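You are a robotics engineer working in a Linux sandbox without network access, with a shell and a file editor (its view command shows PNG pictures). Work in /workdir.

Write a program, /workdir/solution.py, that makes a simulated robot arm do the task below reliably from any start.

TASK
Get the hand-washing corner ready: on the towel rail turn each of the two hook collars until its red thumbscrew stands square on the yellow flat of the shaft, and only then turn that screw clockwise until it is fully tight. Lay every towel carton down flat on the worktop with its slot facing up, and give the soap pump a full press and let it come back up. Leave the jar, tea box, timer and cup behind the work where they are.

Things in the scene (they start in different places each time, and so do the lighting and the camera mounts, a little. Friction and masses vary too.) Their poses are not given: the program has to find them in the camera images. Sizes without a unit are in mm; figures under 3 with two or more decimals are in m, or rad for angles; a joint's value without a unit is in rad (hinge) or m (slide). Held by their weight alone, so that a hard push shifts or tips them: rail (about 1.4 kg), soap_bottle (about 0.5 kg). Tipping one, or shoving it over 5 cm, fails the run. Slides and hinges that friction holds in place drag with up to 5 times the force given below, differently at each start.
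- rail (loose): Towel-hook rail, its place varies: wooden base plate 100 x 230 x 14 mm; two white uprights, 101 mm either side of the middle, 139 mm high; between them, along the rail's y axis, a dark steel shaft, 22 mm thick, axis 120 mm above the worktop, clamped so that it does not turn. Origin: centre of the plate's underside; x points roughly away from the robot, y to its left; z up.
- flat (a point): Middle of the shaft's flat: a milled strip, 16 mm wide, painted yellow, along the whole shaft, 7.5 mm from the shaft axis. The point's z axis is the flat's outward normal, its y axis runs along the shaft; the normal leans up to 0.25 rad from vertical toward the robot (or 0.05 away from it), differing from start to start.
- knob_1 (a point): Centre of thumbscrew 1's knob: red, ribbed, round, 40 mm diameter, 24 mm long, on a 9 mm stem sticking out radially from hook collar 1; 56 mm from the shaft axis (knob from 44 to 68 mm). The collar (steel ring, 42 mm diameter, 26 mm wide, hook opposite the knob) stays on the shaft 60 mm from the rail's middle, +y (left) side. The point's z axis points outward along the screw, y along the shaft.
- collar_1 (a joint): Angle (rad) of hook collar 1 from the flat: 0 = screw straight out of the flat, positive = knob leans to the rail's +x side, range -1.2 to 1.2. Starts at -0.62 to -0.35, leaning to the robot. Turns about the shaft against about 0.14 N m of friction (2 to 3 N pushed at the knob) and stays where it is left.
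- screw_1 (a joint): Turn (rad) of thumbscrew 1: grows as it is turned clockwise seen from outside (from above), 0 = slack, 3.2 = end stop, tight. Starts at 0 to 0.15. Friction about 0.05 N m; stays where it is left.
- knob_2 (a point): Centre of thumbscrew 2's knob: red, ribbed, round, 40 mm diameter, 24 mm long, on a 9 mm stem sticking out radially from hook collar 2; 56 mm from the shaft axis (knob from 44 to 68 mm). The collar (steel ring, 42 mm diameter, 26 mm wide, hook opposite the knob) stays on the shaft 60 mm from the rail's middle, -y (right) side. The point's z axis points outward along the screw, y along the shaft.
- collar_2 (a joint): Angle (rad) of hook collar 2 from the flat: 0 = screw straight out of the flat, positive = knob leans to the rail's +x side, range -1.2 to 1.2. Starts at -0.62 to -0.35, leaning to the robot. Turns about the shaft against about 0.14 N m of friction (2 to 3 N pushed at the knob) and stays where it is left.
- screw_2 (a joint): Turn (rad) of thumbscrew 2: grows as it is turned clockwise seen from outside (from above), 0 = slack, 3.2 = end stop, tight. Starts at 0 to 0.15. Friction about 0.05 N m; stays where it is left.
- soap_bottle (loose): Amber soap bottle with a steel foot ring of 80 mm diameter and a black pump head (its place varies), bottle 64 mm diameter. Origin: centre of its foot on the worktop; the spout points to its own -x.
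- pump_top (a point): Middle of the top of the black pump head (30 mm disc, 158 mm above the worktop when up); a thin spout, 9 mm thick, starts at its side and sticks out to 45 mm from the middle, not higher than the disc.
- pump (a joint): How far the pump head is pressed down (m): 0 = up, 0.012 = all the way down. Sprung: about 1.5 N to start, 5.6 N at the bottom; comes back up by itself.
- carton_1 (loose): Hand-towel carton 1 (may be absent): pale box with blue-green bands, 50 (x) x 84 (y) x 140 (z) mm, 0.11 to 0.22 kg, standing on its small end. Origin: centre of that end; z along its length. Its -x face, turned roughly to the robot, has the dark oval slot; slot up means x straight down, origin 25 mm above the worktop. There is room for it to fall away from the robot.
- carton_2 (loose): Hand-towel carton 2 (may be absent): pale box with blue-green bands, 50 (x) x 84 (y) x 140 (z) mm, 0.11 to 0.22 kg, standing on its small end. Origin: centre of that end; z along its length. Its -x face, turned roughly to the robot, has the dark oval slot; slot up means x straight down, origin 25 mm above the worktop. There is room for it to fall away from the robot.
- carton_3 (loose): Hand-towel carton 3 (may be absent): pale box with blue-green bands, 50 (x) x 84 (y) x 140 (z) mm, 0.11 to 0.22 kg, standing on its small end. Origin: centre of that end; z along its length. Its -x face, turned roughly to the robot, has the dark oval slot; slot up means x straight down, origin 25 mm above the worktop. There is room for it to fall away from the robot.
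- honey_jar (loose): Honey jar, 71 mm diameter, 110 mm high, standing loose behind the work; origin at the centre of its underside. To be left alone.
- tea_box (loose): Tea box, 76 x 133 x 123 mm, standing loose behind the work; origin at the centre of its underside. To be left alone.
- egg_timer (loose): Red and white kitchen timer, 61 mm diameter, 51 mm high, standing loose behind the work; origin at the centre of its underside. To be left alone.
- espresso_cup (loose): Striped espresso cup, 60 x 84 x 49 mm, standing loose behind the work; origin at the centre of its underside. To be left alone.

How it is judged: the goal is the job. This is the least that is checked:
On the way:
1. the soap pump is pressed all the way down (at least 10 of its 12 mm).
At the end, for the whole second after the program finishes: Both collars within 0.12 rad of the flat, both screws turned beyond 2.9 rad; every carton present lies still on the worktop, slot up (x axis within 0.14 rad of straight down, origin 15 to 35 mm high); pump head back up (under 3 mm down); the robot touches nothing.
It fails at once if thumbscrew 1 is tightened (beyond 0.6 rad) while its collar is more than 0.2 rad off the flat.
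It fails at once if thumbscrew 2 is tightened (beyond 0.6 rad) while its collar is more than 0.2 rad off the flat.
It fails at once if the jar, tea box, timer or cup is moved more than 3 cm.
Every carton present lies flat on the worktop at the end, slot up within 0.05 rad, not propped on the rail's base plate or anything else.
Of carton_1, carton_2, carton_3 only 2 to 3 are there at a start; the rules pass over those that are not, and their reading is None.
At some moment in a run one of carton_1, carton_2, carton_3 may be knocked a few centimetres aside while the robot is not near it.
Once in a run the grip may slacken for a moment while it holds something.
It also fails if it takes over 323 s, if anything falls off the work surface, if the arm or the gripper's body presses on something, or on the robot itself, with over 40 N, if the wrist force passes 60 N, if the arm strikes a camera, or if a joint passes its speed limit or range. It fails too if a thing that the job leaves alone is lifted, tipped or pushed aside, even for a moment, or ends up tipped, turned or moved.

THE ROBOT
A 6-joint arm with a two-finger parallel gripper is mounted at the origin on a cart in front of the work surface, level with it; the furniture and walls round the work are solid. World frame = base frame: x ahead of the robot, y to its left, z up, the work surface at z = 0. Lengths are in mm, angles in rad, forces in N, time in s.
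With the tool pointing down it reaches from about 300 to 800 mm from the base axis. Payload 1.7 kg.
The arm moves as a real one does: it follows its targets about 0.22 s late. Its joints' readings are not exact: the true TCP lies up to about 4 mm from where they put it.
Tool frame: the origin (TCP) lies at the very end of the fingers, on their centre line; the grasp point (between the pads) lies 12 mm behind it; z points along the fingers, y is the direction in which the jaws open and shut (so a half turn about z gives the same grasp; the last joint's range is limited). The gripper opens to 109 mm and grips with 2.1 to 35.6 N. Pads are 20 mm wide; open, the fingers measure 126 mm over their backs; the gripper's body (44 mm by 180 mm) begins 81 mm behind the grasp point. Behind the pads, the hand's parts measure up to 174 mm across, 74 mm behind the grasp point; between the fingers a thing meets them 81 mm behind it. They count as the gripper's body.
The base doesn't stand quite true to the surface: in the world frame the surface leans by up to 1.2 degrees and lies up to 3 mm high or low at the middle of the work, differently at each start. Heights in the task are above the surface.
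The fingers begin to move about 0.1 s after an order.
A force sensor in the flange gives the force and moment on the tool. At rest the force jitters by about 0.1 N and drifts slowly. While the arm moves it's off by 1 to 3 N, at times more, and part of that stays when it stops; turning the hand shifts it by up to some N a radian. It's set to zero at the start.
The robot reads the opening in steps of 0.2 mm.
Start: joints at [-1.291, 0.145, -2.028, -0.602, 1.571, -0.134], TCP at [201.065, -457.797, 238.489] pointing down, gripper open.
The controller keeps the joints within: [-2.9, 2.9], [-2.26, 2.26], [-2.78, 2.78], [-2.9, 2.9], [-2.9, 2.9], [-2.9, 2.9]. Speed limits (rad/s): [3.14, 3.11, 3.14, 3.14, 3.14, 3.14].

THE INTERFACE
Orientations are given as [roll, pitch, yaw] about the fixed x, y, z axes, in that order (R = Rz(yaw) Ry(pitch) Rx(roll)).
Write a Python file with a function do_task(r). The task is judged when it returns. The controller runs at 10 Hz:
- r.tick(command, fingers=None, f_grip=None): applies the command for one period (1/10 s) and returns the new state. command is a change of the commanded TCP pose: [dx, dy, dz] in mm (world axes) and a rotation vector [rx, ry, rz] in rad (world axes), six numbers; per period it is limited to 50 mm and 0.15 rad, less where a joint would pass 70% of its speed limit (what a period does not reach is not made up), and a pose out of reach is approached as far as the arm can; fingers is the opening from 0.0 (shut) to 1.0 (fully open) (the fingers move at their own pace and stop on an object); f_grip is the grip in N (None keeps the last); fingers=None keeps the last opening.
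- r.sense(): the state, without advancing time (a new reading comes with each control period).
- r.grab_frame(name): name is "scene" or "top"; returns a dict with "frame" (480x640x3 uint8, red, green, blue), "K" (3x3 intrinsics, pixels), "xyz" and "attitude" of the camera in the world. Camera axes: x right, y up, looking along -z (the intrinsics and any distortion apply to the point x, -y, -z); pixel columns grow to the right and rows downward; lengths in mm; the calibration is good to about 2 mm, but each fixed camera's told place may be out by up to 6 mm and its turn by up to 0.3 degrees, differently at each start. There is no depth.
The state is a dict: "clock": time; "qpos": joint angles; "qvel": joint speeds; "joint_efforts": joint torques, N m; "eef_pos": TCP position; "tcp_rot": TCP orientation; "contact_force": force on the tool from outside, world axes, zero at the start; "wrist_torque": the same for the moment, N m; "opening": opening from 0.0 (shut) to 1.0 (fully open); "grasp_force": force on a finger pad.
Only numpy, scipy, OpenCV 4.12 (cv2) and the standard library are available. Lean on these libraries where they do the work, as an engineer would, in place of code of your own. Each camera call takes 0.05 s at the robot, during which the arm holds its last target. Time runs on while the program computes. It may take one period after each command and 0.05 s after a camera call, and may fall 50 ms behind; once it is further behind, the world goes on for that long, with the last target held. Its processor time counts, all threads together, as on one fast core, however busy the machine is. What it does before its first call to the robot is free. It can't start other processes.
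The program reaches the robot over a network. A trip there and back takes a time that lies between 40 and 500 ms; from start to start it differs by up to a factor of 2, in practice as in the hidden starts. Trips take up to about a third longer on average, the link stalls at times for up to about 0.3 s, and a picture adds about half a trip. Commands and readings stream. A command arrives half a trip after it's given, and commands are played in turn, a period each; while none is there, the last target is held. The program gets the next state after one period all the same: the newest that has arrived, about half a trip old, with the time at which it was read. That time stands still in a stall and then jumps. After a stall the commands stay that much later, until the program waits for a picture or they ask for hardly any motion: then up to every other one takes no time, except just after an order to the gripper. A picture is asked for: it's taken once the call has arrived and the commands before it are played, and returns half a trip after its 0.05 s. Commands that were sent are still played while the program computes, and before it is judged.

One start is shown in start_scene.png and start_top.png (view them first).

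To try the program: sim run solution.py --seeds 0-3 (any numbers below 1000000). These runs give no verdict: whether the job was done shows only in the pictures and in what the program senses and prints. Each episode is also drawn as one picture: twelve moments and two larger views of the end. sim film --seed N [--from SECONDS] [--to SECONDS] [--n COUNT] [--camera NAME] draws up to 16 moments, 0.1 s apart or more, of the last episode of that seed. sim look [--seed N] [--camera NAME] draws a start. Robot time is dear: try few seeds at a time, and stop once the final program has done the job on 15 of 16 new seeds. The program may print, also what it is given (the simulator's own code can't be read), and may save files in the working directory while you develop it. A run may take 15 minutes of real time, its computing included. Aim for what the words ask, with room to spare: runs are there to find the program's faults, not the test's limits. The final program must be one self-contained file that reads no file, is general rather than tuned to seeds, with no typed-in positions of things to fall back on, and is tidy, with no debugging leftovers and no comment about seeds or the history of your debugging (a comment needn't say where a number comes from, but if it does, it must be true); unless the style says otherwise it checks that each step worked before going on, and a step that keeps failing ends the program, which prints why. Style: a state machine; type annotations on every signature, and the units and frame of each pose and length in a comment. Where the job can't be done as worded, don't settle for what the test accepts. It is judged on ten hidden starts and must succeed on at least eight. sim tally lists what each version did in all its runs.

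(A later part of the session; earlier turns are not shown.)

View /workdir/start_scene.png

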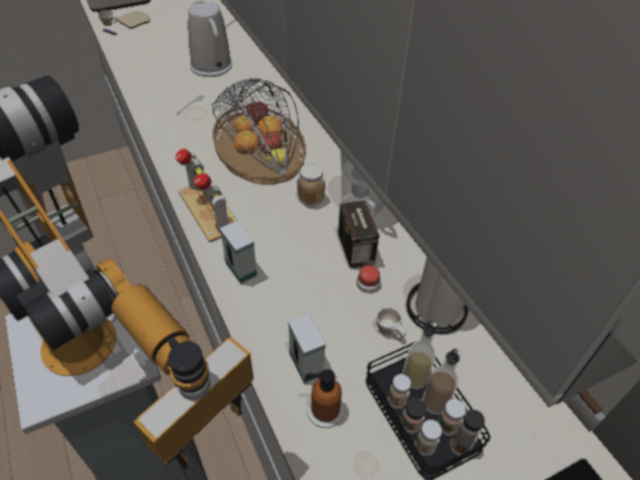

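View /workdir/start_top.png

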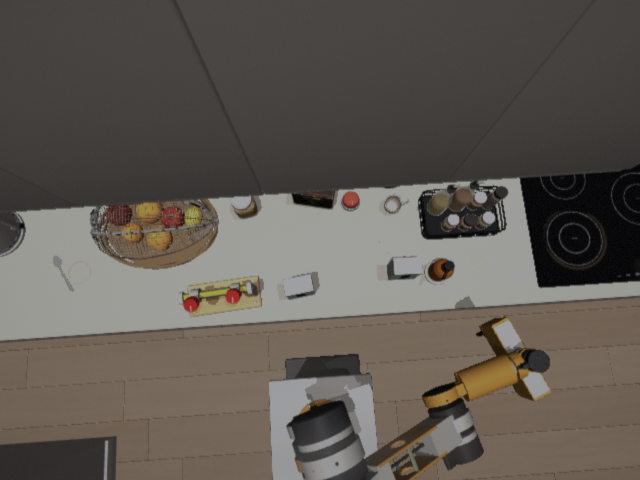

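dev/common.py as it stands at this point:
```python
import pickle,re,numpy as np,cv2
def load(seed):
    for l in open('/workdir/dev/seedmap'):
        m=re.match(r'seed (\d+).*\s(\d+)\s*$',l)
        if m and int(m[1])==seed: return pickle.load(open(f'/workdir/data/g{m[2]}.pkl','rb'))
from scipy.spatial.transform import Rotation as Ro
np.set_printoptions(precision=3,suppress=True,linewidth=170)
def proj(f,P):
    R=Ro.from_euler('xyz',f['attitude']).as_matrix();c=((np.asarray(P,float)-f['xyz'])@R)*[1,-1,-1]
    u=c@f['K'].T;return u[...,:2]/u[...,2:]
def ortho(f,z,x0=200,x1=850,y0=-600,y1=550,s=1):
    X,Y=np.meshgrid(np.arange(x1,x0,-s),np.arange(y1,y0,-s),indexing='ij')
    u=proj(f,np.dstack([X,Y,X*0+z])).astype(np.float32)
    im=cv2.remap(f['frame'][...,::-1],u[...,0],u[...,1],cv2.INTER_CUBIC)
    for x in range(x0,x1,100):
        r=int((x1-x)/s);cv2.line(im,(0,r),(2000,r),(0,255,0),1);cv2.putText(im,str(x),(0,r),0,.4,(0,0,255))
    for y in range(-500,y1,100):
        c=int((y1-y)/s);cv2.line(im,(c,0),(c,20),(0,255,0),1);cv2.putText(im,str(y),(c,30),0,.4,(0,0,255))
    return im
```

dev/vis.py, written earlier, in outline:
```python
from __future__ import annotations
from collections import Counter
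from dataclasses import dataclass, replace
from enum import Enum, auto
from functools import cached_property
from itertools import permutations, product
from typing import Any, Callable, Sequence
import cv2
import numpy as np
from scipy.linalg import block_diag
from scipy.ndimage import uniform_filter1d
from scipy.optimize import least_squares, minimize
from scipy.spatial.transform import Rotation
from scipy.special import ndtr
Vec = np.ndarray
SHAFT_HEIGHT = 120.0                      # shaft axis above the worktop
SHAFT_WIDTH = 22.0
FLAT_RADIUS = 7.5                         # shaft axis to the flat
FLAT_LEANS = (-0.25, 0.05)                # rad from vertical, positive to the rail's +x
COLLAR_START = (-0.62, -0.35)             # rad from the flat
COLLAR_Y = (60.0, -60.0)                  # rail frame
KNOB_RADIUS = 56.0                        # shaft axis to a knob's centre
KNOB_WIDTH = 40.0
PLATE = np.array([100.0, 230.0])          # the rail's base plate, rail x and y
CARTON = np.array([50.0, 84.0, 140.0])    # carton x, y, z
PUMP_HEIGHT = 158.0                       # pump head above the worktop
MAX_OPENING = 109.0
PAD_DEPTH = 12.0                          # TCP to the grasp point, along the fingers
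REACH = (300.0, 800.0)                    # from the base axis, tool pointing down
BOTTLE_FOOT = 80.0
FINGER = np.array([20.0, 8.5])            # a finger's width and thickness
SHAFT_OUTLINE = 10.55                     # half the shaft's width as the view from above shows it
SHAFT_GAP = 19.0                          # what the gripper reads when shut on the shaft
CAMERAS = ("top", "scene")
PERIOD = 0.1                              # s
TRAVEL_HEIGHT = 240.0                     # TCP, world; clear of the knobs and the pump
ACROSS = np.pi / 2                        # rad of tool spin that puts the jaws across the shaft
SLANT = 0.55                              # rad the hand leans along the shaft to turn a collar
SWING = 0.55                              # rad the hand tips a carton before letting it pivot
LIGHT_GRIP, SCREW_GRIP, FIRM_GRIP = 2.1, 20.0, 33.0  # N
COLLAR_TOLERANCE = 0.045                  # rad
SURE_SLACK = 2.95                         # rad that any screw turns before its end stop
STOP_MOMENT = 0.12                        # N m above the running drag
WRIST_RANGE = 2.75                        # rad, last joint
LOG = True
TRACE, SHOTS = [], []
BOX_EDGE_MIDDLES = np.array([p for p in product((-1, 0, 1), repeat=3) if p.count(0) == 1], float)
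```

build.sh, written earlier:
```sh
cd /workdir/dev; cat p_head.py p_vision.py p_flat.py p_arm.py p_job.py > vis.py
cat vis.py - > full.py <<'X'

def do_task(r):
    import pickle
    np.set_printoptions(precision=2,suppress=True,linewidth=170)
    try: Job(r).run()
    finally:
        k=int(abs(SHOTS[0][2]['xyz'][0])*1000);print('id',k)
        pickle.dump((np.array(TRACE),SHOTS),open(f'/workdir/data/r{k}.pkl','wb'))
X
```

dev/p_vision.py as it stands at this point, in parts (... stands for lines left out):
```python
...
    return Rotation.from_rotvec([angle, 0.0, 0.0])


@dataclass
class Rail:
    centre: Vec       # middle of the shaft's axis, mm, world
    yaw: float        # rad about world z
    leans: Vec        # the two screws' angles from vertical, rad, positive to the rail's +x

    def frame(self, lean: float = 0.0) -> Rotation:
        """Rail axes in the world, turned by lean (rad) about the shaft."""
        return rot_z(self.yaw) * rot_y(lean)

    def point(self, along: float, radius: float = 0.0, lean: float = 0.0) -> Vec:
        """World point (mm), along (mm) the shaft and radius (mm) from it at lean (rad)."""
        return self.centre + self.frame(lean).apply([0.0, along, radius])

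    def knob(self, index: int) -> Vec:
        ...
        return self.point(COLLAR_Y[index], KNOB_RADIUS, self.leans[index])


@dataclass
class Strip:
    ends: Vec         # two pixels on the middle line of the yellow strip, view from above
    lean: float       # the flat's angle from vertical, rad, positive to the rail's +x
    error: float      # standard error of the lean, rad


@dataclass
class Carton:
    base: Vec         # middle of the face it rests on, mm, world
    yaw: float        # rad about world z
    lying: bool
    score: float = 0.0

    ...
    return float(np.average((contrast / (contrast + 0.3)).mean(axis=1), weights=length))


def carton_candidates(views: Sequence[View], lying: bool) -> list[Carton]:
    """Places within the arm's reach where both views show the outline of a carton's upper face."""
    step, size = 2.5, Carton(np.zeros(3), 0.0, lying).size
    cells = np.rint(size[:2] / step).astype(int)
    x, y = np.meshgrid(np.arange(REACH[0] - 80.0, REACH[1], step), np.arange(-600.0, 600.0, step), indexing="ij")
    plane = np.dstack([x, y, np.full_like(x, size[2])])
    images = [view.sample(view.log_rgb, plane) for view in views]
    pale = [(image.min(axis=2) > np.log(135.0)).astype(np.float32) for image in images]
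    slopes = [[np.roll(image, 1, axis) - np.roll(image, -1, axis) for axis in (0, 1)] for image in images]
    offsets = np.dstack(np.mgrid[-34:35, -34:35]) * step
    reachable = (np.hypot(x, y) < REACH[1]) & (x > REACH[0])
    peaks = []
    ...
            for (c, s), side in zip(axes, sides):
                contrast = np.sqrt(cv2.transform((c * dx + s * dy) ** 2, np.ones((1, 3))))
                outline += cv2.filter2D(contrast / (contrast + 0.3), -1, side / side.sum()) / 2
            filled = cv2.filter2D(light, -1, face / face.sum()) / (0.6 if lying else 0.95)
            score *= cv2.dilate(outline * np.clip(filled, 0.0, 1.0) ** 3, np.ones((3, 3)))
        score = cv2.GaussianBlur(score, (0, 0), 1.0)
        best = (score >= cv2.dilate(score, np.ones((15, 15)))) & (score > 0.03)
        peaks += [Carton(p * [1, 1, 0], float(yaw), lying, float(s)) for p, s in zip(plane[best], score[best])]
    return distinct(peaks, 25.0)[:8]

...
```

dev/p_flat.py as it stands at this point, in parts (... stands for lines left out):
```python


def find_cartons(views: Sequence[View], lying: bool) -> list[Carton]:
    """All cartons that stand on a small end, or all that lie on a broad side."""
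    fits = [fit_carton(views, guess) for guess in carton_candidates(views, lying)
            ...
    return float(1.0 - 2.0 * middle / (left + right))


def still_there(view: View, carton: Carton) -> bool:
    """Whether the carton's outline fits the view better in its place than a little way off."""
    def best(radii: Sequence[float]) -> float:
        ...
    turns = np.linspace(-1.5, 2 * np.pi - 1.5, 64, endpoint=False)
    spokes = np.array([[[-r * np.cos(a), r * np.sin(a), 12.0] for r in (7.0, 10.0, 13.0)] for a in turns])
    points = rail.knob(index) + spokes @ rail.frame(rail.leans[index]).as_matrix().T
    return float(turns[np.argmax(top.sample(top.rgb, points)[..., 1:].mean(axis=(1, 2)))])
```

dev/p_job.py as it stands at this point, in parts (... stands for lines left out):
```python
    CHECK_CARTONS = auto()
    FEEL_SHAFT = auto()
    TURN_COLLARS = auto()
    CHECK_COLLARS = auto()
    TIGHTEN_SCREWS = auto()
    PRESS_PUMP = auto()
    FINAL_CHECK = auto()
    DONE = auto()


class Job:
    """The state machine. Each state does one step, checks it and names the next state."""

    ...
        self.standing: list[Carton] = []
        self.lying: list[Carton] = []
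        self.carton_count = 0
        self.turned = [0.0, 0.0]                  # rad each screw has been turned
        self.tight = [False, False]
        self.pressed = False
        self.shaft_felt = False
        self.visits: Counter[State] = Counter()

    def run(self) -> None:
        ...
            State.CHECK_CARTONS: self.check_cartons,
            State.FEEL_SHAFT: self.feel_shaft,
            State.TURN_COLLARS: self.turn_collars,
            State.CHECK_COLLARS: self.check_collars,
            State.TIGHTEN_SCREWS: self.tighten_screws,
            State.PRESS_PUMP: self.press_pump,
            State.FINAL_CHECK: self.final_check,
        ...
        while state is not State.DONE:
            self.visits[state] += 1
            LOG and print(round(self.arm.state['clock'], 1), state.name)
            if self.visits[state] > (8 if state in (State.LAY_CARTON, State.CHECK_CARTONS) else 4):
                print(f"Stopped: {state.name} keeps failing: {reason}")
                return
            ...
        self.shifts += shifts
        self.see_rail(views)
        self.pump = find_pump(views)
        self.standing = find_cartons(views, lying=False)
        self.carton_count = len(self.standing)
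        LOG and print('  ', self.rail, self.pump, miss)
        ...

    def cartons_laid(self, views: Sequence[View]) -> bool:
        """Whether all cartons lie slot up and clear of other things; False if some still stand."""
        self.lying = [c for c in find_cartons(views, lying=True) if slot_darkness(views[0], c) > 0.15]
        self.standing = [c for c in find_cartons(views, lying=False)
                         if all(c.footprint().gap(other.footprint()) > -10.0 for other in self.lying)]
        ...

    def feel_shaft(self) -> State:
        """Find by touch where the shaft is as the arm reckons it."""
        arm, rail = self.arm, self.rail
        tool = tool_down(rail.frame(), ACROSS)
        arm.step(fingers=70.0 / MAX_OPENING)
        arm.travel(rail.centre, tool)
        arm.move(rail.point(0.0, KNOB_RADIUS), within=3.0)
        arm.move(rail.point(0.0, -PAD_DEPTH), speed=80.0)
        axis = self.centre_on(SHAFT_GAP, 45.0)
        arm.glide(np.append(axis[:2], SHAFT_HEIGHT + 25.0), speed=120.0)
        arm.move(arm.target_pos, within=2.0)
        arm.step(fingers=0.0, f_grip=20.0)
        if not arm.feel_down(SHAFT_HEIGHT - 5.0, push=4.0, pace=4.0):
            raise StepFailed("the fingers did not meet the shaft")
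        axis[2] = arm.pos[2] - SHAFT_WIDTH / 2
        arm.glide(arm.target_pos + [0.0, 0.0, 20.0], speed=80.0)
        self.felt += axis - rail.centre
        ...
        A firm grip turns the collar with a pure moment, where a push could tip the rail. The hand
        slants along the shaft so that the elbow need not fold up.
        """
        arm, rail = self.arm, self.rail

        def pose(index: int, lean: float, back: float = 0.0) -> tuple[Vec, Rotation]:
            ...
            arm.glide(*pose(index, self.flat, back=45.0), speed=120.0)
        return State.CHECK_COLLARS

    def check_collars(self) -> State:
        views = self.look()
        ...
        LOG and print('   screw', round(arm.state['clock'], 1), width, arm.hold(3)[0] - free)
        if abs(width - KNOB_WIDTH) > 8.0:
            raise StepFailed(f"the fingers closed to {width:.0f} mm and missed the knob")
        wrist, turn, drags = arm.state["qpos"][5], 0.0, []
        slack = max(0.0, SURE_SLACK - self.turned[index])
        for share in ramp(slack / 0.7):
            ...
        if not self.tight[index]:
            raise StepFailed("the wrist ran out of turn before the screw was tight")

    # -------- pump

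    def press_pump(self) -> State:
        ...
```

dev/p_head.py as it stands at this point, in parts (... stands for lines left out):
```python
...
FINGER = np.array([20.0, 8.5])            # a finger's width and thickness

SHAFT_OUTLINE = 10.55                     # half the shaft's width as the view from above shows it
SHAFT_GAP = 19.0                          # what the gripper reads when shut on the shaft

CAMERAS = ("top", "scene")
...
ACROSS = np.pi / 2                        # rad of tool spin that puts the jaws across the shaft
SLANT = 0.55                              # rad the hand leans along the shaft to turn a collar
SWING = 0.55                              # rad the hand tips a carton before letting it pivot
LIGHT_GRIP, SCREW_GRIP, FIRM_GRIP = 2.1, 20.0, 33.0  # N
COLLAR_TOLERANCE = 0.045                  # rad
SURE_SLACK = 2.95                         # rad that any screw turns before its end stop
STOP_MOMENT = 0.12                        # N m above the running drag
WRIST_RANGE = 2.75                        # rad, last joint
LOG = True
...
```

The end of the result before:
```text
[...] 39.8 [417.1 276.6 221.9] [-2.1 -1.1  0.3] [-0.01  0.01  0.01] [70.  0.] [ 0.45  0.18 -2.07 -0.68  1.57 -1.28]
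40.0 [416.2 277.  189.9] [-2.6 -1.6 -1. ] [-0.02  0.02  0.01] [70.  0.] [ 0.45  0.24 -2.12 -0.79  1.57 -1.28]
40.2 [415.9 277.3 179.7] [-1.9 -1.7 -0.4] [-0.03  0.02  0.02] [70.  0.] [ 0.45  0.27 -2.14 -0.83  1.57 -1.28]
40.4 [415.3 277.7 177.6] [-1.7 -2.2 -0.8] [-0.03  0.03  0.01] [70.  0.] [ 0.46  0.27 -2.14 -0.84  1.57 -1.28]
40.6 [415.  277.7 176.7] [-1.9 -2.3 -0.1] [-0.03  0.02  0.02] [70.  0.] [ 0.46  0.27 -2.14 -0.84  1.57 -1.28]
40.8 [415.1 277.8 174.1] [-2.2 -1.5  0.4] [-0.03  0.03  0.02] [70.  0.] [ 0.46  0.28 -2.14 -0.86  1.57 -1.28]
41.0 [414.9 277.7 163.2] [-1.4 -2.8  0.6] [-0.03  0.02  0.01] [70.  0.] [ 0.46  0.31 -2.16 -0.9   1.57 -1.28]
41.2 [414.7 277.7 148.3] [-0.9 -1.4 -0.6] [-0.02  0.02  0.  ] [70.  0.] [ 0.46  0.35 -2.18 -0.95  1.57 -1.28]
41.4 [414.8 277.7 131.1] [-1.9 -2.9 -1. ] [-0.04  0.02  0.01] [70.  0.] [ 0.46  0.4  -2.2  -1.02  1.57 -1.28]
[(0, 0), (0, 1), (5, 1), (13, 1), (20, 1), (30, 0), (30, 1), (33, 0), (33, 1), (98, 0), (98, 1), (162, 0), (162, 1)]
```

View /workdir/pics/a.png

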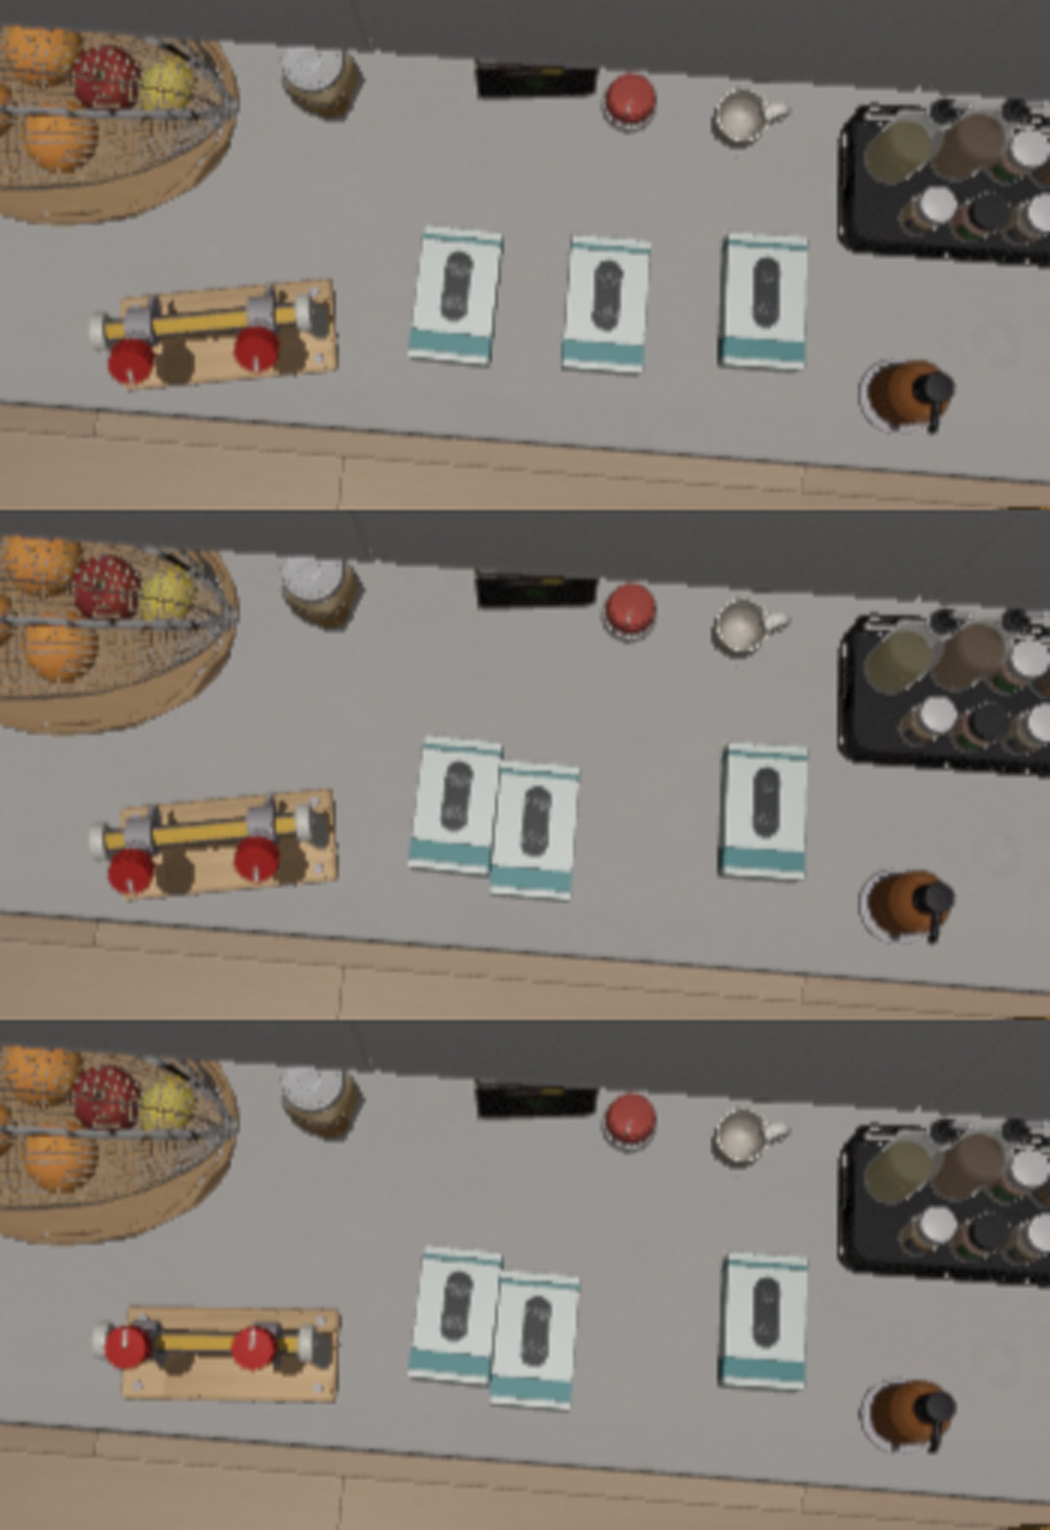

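```bash
cd /workdir/dev; python3 - <<'E'
v=open('p_vision.py').read();f=open('p_flat.py').read();j=open('p_job.py').read();h=open('p_head.py').read();a=open('p_arm.py').read()
def rep(s,x,y):
    assert x in s,x
    return s.replace(x,y)
v=rep(v,'''def carton_candidates(views: Sequence[View], lying: bool) -> list[Carton]:
    """Places within the arm's reach where both views show the outline of a carton's upper face."""
    step, size = 2.5, Carton(np.zeros(3), 0.0, lying).size
    cells = np.rint(size[:2] / step).astype(int)
''','''def standing_candidates(views: Sequence[View]) -> list[Carton]:
    """Places within the arm's reach where both views show the pale upper end of a carton."""
    step, size = 2.5, CARTON
''')
v=rep(v,"np.mgrid[-34:35, -34:35]","np.mgrid[-22:23, -22:23]");v=rep(v,"/ (0.6 if lying else 0.95)","/ 0.95");v=rep(v,"float(yaw), lying, float(s)","float(yaw), False, float(s)")
i0=f.index("def find_cartons");i1=f.index("def still_there")
f=f[:i0]+'''def find_standing(views: Sequence[View]) -> list[Carton]:
    """All cartons that stand on a small end."""
    fits = [fit_carton(views, guess) for guess in standing_candidates(views) if band_tint(views[1], guess) > -0.1]
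    LOG and [print('   cand', c.base, round(c.yaw, 2), round(c.score, 2), round(band_tint(views[1], c), 3)) for c in fits if c.score > .38]
    return distinct([c for c in fits if c.score > 0.42 and band_tint(views[1], c) > 0.01], 60.0)


def find_lying(views: Sequence[View]) -> list[Carton]:
    """All cartons that lie slot up: from above, a dark oval on a pale face."""
    step = 1.5
    x, y = np.meshgrid(np.arange(REACH[0] - 60.0, REACH[1], step), np.arange(-600.0, 600.0, step), indexing="ij")
    light = views[0].sample(views[0].rgb, np.dstack([x, y, np.full_like(x, CARTON[0])])).mean(axis=2)
    surround = cv2.morphologyEx(light, cv2.MORPH_CLOSE, np.ones((31, 31)))
    dark = cv2.morphologyEx((light < 0.7 * surround).astype(np.uint8), cv2.MORPH_CLOSE, np.ones((3, 3)))
    found = []
    for contour in cv2.findContours(dark, cv2.RETR_LIST, cv2.CHAIN_APPROX_SIMPLE)[0]:
        corners = cv2.boxPoints(cv2.minAreaRect(contour))[:, ::-1] * step + [x[0, 0], y[0, 0]]
        short, long = sorted(np.diff(corners[:3], axis=0), key=np.linalg.norm)
        width, length = np.linalg.norm(short), np.linalg.norm(long)
        if not (16.0 < width < 38.0 and 60.0 < length < 95.0):
            continue
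        long *= np.copysign(1.0 / length, long[0])
        guess = Carton(np.append(corners.mean(axis=0) - SLOT_OFFSET * long, 0.0), float(np.arctan2(long[1], long[0])), True)
        carton = fit_carton(views, guess)
        LOG and print('   slot', round(width), round(length), guess.base, carton.base, round(carton.yaw, 2), round(carton.score, 2), round(band_tint(views[1], carton), 3))
        if carton.score > 0.35 and band_tint(views[1], carton) > 0.02:
            found.append(carton)
    return distinct(found, 60.0)


'''+f[i1:]
f=rep(f,"    return float(turns[np.argmax(top.sample(top.rgb, points)[..., 1:].mean(axis=(1, 2)))])","""    white = top.sample(top.rgb, points)[..., 1:].mean(axis=(1, 2))
    near = np.abs(turns - turns[np.argmax(white)]) < 0.6
    return float(np.average(turns, weights=near * np.clip(white - (white.max() + np.median(white)) / 2, 1e-6, None)))""")
j=rep(j,"find_cartons(views, lying=False)\n        self.carton_count","find_standing(views)\n        self.carton_count")
j=rep(j,"[c for c in find_cartons(views, lying=True) if slot_darkness(views[0], c) > 0.15]","find_lying(views)")
j=rep(j,"find_cartons(views, lying=False)","find_standing(views)")
j=rep(j,"arm.pos[2] - SHAFT_WIDTH / 2","arm.pos[2] - FLAT_RADIUS")
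j=rep(j,"feel_down(SHAFT_HEIGHT - 5.0","feel_down(SHAFT_HEIGHT - 10.0");j=rep(j,"SHAFT_HEIGHT + 25.0","SHAFT_HEIGHT + 22.0")
j=rep(j,"rail.point(0.0, -PAD_DEPTH)","rail.point(0.0, -PAD_DEPTH - 2.0)")
j=j.replace("TIGHTEN_SCREWS","TIGHTEN_SCREW").replace("self.tighten_screws","self.tighten_screw").replace("CHECK_COLLARS","CHECK_RAIL").replace("check_collars","check_rail")
i0=j.index("    def check_rail");i1=j.index("        arm, rail = self.arm, self.rail\n        frame = rail.frame(self.flat)")
j=j[:i0]+'''    def check_rail(self) -> State:
        """A screw is only turned right after its collar has been seen square on the flat."""
        views = self.look()
        seen = self.see_rail(views)
        for index, screw in enumerate(self.screws):
            if screw.tried:
                screw.turn = pointer_turn(views[0], seen, index)
        LOG and print('  ', self.rail, self.rail.leans - self.flat, self.screws)
        if self.off_flat():
            return State.TURN_COLLARS
        if not all(screw.tight for screw in self.screws):
            return State.TIGHTEN_SCREW
        return State.PRESS_PUMP

    def tighten_screw(self) -> State:
        """Centre on a slack screw's knob and turn it clockwise until its end stop is felt."""
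        index = next(k for k in (0, 1) if not self.screws[k].tight)
        screw = self.screws[index]
'''+j[i1:]
i0=j.index("        wrist, turn, drags");i1=j.index("    # -------- pump")
j=j[:i0]+'''        wrist, turn, depth = arm.state["qpos"][5], 0.0, 0.0
        moments = []

        def twist() -> None:
            """One period of turning, leaning on the knob so that the rail does not turn with it."""
            nonlocal depth
            depth = float(np.clip(depth + 0.007 * (HOLD_DOWN - (arm.force - free) @ axis), -2.0, 4.0))
            if arm.step(tcp - depth * axis, tool_down(frame, ACROSS - turn)):
                moments.append((arm.moment - free_moment) @ axis)

        screw.tried, screw.stop_felt = True, False
        left = SCREW_STOP - screw.turn
        for _ in range(10):
            twist()
        if left > 1.0:
            for share in ramp((left - 0.2) / 0.7):
                turn = share * (left - 0.2)
                twist()
            screw.drag = float(np.median(moments[-10:]))
        while not screw.stop_felt and arm.state["qpos"][5] - wrist < left + 0.2 and arm.state["qpos"][5] < WRIST_RANGE:
            ahead = turn - (arm.state["qpos"][5] - wrist) > 0.05
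            turn += 0.002 if ahead else 0.01
            twist()
            screw.stop_felt = min(moments[-2:]) > screw.drag + STOP_MOMENT
        LOG and print('   turned', round(arm.state['clock'], 1), round(arm.state["qpos"][5] - wrist, 3), screw, round(depth, 1), arm.force - free, np.array(moments[10::6]), np.array(moments[-5:]))
        arm.step(tcp)
        arm.open_to(60.0)
        arm.glide(tcp + 50.0 * axis, speed=120.0)
        arm.glide(arm.target_pos, tool_down(frame), spin=1.3)
        return State.CHECK_RAIL

'''+j[i1:]
j=rep(j,'''        self.turned = [0.0, 0.0]                  # rad each screw has been turned
        self.tight = [False, False]
''','''        self.screws = [Screw(), Screw()]
''').replace("        self.shaft_felt = False\n","")
j=rep(j,'''class Job:''','''@dataclass
class Screw:
    turn: float = 0.075      # rad from slack: mid-range at the start, later as its pointer shows
    drag: float = 0.25       # N m to keep it turning
    tried: bool = False
    stop_felt: bool = False

    @property
    def tight(self) -> bool:
        return self.turn > SCREW_STOP - (0.2 if self.stop_felt else 0.06)


class Job:''')
j=rep(j,"(8 if state in (State.LAY_CARTON, State.CHECK_CARTONS) else 4)","(10 if state in (State.LAY_CARTON, State.CHECK_CARTONS, State.CHECK_RAIL) else 5)")
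h=rep(h,"SURE_SLACK = 2.95                         # rad that any screw turns before its end stop\n","SCREW_STOP = 3.2                          # rad from slack\nHOLD_DOWN = 13.0                          # N on a knob while it is turned\nSLOT_OFFSET = 6.0                         # from a carton's middle to its slot's, toward the upper end\n")
h=rep(h,"2.1, 20.0, 33.0","2.1, 30.0, 33.0");h=rep(h,"SHAFT_GAP = 19.0","SHAFT_GAP = 16.0");h=rep(h,"STOP_MOMENT = 0.12","STOP_MOMENT = 0.15")
for n,s in (('vision',v),('flat',f),('job',j),('head',h),('arm',a)):open(f'p_{n}.py','w').write(s)
E
sh build.sh; cat > tl.py <<'E'
from common import *
from vis import *
import glob,sys
for fn in sys.argv[1:] or glob.glob('/workdir/data/r*.pkl'):
    T,S=pickle.load(open(fn,'rb'));print(fn)
    g=T[:,14];print('dips',[(round(T[i,0],1),g[i-1:i+5].round(0).tolist(),T[i-1:i+5,13].round(0).tolist()) for i in range(1,len(T)-6) if g[i]<.3*g[i-1] and g[i-1]>5 and g[i+1:i+12].max()>5])
    for a,b in zip(S,S[1:]):
        if a[1]==0:
            V=[View(x[2],x[3]) for x in (a,b)];print(round(a[0]),len(find_lying(V)),[round(pointer_turn(V[0],find_rail(V,-.1)[0],k),2) for k in (0,1)])
E
python3 tl.py; cat full.py - > e3.py <<'E'
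old=Job.centre_on
def co(self,width,gap):
    c=old(self,width,gap);arm,rail=self.arm,self.rail
    if width<30:
        for t in (0,-.3,.3,0):
            tool=tool_down(rail.frame(t),ACROSS)
            arm.move(c+[0,0,12]+tool.apply([0,0,12]),tool,speed=60);arm.close_on(16,6.,40.);arm.hold(8);print('gap',t,arm.opening,arm.force);arm.open_to(45.)
    return c
Job.centre_on=co
E
cd ..; sim run dev/e3.py --seeds 11
```

```text
/workdir/data/r268852.pkl
dips [(np.float64(15.6), [20.0, 2.0, 1.0, 7.0, 7.0, 7.0], [84.0, 84.0, 84.0, 84.0, 84.0, 84.0])]
   slot 35 62 [ 694.967 -270.567    0.   ] [ 701.751 -270.871    7.277] 1.09 0.22 -0.007
   slot 32 69 [691.5  582.75   0.  ] [687.812 582.001  -4.999] 0.09 0.33 -0.764
   slot 22 65 [593.993 449.537   0.   ] [594.849 449.008   6.766] -0.46 0.28 -0.382
   slot 20 88 [ 428.25 -128.25    0.  ] [ 417.468 -129.348    0.13 ] 1.79 0.11 0.041
0 0 [0.03, 0.12]
   slot 35 63 [ 694.421 -270.977    0.   ] [ 701.616 -274.331   -0.528] 1.05 0.22 -0.005
   slot 32 69 [690.   582.75   0.  ] [692.44  587.44   -0.592] -0.09 0.32 -0.737
   slot 23 65 [592.739 449.561   0.   ] [594.321 450.969   7.691] -0.49 0.27 -0.38
   slot 27 74 [ 492.75 -288.      0.  ] [ 491.154 -287.441    3.065] 0.01 0.61 0.101
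   slot 28 74 [ 477.75 -122.25    0.  ] [ 482.029 -123.458  -10.073] -0.01 0.33 0.001
   slot 28 74 [474.798  36.071   0.   ] [472.511  37.513   3.301] -0.02 0.5 0.19
   slot 18 76 [ 424.5  -128.25    0.  ] [ 419.857 -121.464    0.183] 1.38 0.16 -0.034
   slot 22 85 [420.606  29.17    0.   ] [442.29    8.498   4.171] 1.4 0.35 0.088
30 2 [0.03, 0.12]
   slot 35 63 [ 694.421 -270.977    0.   ] [ 701.851 -274.205   -0.831] 1.05 0.22 -0.008
   slot 32 69 [690.   582.75   0.  ] [695.085 579.454  -1.729] -0.09 0.32 -0.736
   slot 22 65 [593.002 449.965   0.   ] [594.004 458.217   4.895] -0.47 0.28 -0.382
   slot 27 74 [ 492.75 -288.      0.  ] [ 491.116 -287.367    3.03 ] 0.01 0.61 0.1
   slot 28 74 [474.798  36.071   0.   ] [472.829  38.583   2.128] -0.01 0.48 0.19
   slot 27 74 [455.25 -49.5    0.  ] [454.944 -46.504  -2.403] 0.0 0.56 0.116
33 3 [0.03, 0.11]
   slot 35 63 [ 694.421 -270.977    0.   ] [ 701.993 -274.377   -1.219] 1.05 0.22 -0.006
   slot 32 69 [690.   582.75   0.  ] [692.437 581.14   -4.489] -0.04 0.32 -0.779
   slot 23 65 [592.884 449.692   0.   ] [594.558 449.413   7.766] -0.46 0.27 -0.372
   slot 27 74 [ 492.75 -288.      0.  ] [ 491.035 -287.429    3.22 ] 0.01 0.61 0.102
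   slot 28 74 [474.795  36.045   0.   ] [472.667  38.308   2.31 ] -0.02 0.48 0.192
   slot 27 74 [455.25 -49.5    0.  ] [454.955 -46.491  -2.613] 0.0 0.56 0.119
   slot 19 76 [419.46  311.493   0.   ] [422.792 312.456   5.699] -1.65 0.35 -0.593
98 3 [-0.01, 0.15]
   slot 35 63 [ 694.421 -270.977    0.   ] [ 701.458 -274.513   -0.49 ] 1.04 0.22 -0.006
   slot 32 69 [690.   582.75   0.  ] [692.324 587.415  -0.977] -0.09 0.32 -0.744
   slot 22 65 [592.893 449.909   0.   ] [593.85  451.363   8.018] -0.48 0.27 -0.379
   slot 27 74 [ 492.75 -288.      0.  ] [ 491.102 -287.455    3.002] 0.01 0.61 0.104
   slot 28 74 [474.75  35.25   0.  ] [472.894  38.433   2.107] -0.01 0.48 0.192
   slot 27 74 [455.25 -49.5    0.  ] [455.178 -46.418  -2.587] 0.0 0.56 0.123
   slot 18 75 [421.615 307.271   0.   ] [405.571 308.709   1.8  ] -1.49 0.35 -0.322
   slot 29 77 [415.556 167.137   0.   ] [418.327 169.9    -9.02 ] 0.11 0.12 -0.001
162 3 [3.17, 3.22]
/workdir/data/r296266.pkl
dips []
   slot 22 70 [704.25 587.25   0.  ] [700.834 596.662  -4.028] -0.1 0.33 -0.812
   slot 32 60 [631.384 554.587   0.   ] [633.185 553.89    3.874] -0.58 0.34 -0.563
0 0 [0.1, -0.05]
   slot 22 69 [702.   587.25   0.  ] [701.567 583.451  -3.795] 0.03 0.33 -0.738
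   slot 32 62 [628.437 555.04    0.   ] [623.586 568.089  10.815] -0.58 0.4 -0.536
   slot 28 75 [ 496.437 -119.008    0.   ] [ 496.207 -119.972   -6.549] -0.03 0.52 0.139
   slot 28 74 [ 488.25 -285.75    0.  ] [ 490.476 -287.175  -10.822] -0.04 0.53 0.167
   slot 28 75 [484.5   51.75   0.  ] [484.555  52.591  -5.376] 0.0 0.56 0.134
28 3 [0.1, -0.06]
   slot 22 69 [702.   587.25   0.  ] [701.388 583.769  -4.109] 0.02 0.33 -0.757
   slot 31 61 [628.847 554.587   0.   ] [634.507 564.112   8.133] -0.52 0.37 -0.562
   slot 28 75 [ 496.437 -119.008    0.   ] [ 496.168 -120.19    -6.433] -0.02 0.52 0.143
   slot 28 74 [ 488.25 -285.75    0.  ] [ 490.598 -286.861  -10.501] -0.04 0.53 0.175
   slot 28 75 [412.5   63.75   0.  ] [410.56   64.902  -5.012] 0.01 0.56 0.128
75 3 [0.1, -0.08]
   slot 22 69 [702.   587.25   0.  ] [701.697 584.614  -5.009] 0.0 0.33 -0.767
   slot 32 62 [628.273 555.212   0.   ] [630.162 557.009   9.028] -0.47 0.35 -0.553
   slot 28 75 [ 496.436 -118.961    0.   ] [ 497.688 -119.982   -6.582] -0.03 0.52 0.16
   slot 28 74 [ 488.25 -285.75    0.  ] [ 490.605 -286.881  -10.864] -0.03 0.53 0.175
   slot 28 75 [412.5   63.75   0.  ] [410.699  64.836  -5.171] 0.01 0.57 0.129
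90 3 [0.09, -0.06]
   slot 22 70 [701.25 587.25   0.  ] [697.246 583.275  -3.704] -0.04 0.35 -0.805
   slot 31 62 [628.463 554.714   0.   ] [635.411 566.62    7.708] -0.53 0.37 -0.564
   slot 28 75 [ 496.436 -118.961    0.   ] [ 497.741 -119.964   -6.742] -0.03 0.52 0.161
   slot 28 74 [ 488.25 -285.75    0.  ] [ 490.394 -287.218  -10.663] -0.04 0.53 0.168
   slot 28 75 [412.5   63.75   0.  ] [410.695  64.849  -5.163] 0.01 0.56 0.129
113 3 [0.09, -0.04]
   slot 22 69 [702.   587.25   0.  ] [701.515 581.797  -2.355] 0.03 0.33 -0.725
   slot 32 62 [628.437 555.04    0.   ] [629.776 559.495   7.993] -0.51 0.35 -0.566
   slot 28 75 [ 496.436 -118.961    0.   ] [ 497.758 -119.938   -6.633] -0.03 0.52 0.159
   slot 28 74 [ 488.25 -285.75    0.  ] [ 490.618 -286.875  -10.305] -0.04 0.53 0.172
   slot 28 75 [412.5   63.75   0.  ] [410.725  64.9    -4.895] 0.01 0.56 0.124
141 3 [0.07, -0.08]
seed 11: ran (180.39 s, 3.03 s of it while the program computed)
  peaks (forces smoothed over 0.04 s; joint_speed as a share of its limit): {'wrist_N': 19.38, 'joint_speed': 0.53}
  printed:
    0.0 SURVEY
       lean -0.177 0.03 [-0.56 -0.78] -> -0.181 [-0.02, 0.13]
       strip -0.176 0.03
       cand [ 421.51 -276.94    3.76] -0.06 0.59 0.112
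       cand [ 436.03 -112.72    3.09] 0.04 0.58 0.105
       cand [424.01  32.33   3.31] 0.13 0.56 0.111
       Rail(centre=array([411.32, 298.35, 120.  ]), yaw=-0.13363250849473438, leans=array([-0.57, -0.8 ])) [ 428. -434.  158.] [-0.6   4.47  4.95]
    0.0 LAY_CARTON
       still 0.56 0.41
       width 84.07469203897776 Carton(base=array([ 446.48, -275.9 ,    0.  ]), yaw=np.float64(0.04165414327898708), lying=True, score=0.0) [ 0.42 -0.67  1.72]
       down 84.07469203897776 [ 1.85 -0.34  0.75] [-0.46  2.18  2.  ]
    9.4 LAY_CARTON
       still 0.56 0.42
       width 84.07469203897776 Carton(base=array([ 461.01, -111.75,    0.  ]), yaw=np.float64(0.038921639120711275), lying=True, score=0.0) [ 0.36 -0.6   1.6 ]
       down 84.07469203897776 [ 1.13  0.27 -0.44] [-1.26  1.82  1.1 ]
    17.6 LAY_CARTON
       still 0.59 0.44
       width 84.07469203897776 Carton(base=array([448.99,  33.14,   0.  ]), yaw=np.float64(0.032174315101760775), lying=True, score=0.0) [ 0.47 -0.55  1.63]
       down 84.07469203897776 [1.49 0.55 0.53] [-1.94  1.54  1.22]
    25.9 CHECK_CARTONS
       strip -0.175 0.03
       slot 32 76 [684.75 582.75   0.  ] [683.12 580.22  -3.35] -0.05 0.35 -0.721
       slot 37 76 [584.5  462.46   0.  ] [585.62 464.23  -0.06] -0.71 0.31 -0.455
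       slot 28 75 [ 514.5  -257.25    0.  ] [ 511.63 -255.92    3.45] 0.03 0.53 0.118
       slot 28 74 [ 477.73 -109.13    0.  ] [ 475.66 -109.34    5.27] 0.02 0.51 0.115
       slot 28 74 [465.76  34.96   0.  ] [464.28  35.76   1.98] 0.03 0.52 0.129
    29.9 FEEL_SHAFT
       resync [ 0.12 -0.43  0.85] [ 1.92 -0.6   0.02]
       centre 16.0 16.99 16.99 -0.75 0.0
    gap 0 16.81493840779555 [2.78 3.22 1.7 ]
    gap -0.3 16.81493840779555 [ 0.18  3.42 -0.58]
    gap 0.3 16.81493840779555 [ 2.43  3.31 -2.79]
    gap 0 16.81493840779555 [0.77 2.93 0.78]
       felt [ 0.31 -0.09 -7.89]
    68.9 TURN_COLLARS
       knob 75.0 39.87047251332965 [ 0.33  0.52 -0.26]
       rolled 78.5 39.52377275234418 [ 3.64 -1.67  4.94] [-0.89 -1.5   0.36] [ 0.36 -0.03  0.36]
       knob 86.6 39.87047251332965 [-0.    0.67 -1.25]
       rolled 91.1 39.52377275234418 [-2.2  -2.44  5.49] [-0.94 -0.29 -0.42] [0.4  0.25 0.76]
    92.4 CHECK_RAIL
       strip -0.188 0.028
       Rail(centre=array([403.06, 301.33, 112.11]), yaw=-0.14362599685484845, leans=array([-0.2 , -0.21])) [-0.02 -0.03] [Screw(turn=0.075, drag=0.25, tried=False, stop_felt=False), Screw(turn=0.075, drag=0.25, tried=False, stop_felt=False)]
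    96.1 TIGHTEN_SCREW
       centre 40.0 40.04 40.04 0.51 0.0
       along 0.27016553215687744
       screw 109.2 39.52377275234418 [1.2  0.01 5.28]
       turned 120.7 3.312 Screw(turn=0.075, drag=0.2221679838977863, tried=True, stop_felt=np.True_) 2.4 [-0.35 -2.44 11.87] [0.06 0.21 0.23 0.23 0.24 0.22 0.24 0.21 0.21 0.2  0.18 0.18 0.2  0.2  0.2  0.19 0.31] [0.2  0.19 0.31 0.4  0.45]
    123.7 CHECK_RAIL
       strip -0.143 0.039
       Rail(centre=array([388.7 , 300.76, 112.11]), yaw=-0.23201971567432572, leans=array([-0.17, -0.22])) [ 0.01 -0.04] [Screw(turn=3.2863173024717853, drag=0.2221679838977863, tried=True, stop_felt=np.True_), Screw(turn=0.075, drag=0.25, tried=False, stop_felt=False)]
    127.8 TIGHTEN_SCREW
       centre 40.0 44.55 40.04 -0.5 0.0
       along 0.28425903970887795
       screw 140.3 39.697122632836916 [ 1.67 -0.65  4.53]
       turned 150.1 3.115 Screw(turn=0.075, drag=0.15328663402265635, tried=True, stop_felt=np.True_) 2.1 [-4.35 -1.62 14.81] [-0.09  0.12  0.12  0.13  0.13  0.14  0.16  0.15  0.14  0.13  0.13  0.13  0.13  0.13] [0.13 0.12 0.23 0.33 0.39]
    153.2 CHECK_RAIL
       strip -0.159 0.039
       Rail(centre=array([384.96, 297.36, 112.11]), yaw=-0.33211709377287446, leans=array([-0.17, -0.2 ])) [ 0.01 -0.02] [Screw(turn=3.2870865348477905, drag=0.2221679838977863, tried=True, stop_felt=np.True_), Screw(turn=3.201682654029192, drag=0.15328663402265635, tried=True, stop_felt=np.True_)]
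    157.0 PRESS_PUMP
       pump [ 429.34 -435.52  144.08] 13.340550439870732 9.46251986459987 1.9462230826411377
    174.8 FINAL_CHECK
       strip -0.16 0.039
       Rail(centre=array([384.94, 297.34, 112.11]), yaw=-0.3328173778099625, leans=array([-0.17, -0.2 ])) [ 0.01 -0.02] [3.29, 3.2] [0. 2. 0.]
       slot 32 76 [684.75 582.75   0.  ] [684.44 595.11  -3.86] -0.0 0.36 -0.666
       slot 37 76 [584.5  462.46   0.  ] [587.13 465.65  -0.33] -0.73 0.31 -0.472
       slot 28 75 [ 514.5  -257.25    0.  ] [ 511.58 -255.99    3.15] 0.03 0.53 0.117
       slot 28 74 [ 477.73 -109.13    0.  ] [ 475.76 -109.2     4.98] 0.02 0.51 0.111
       slot 28 74 [465.76  34.96   0.  ] [464.27  35.9    1.82] 0.02 0.52 0.12
       slot 26 73 [385.67 318.99   0.  ] [383.36 317.97  -2.38] 1.25 0.31 -0.769
    Done: cartons laid, collars square, screws tight, pump pressed.
    id 262208
seed 11 drawn, picture: /workdir/pics/film_23_11.png
1 run
```

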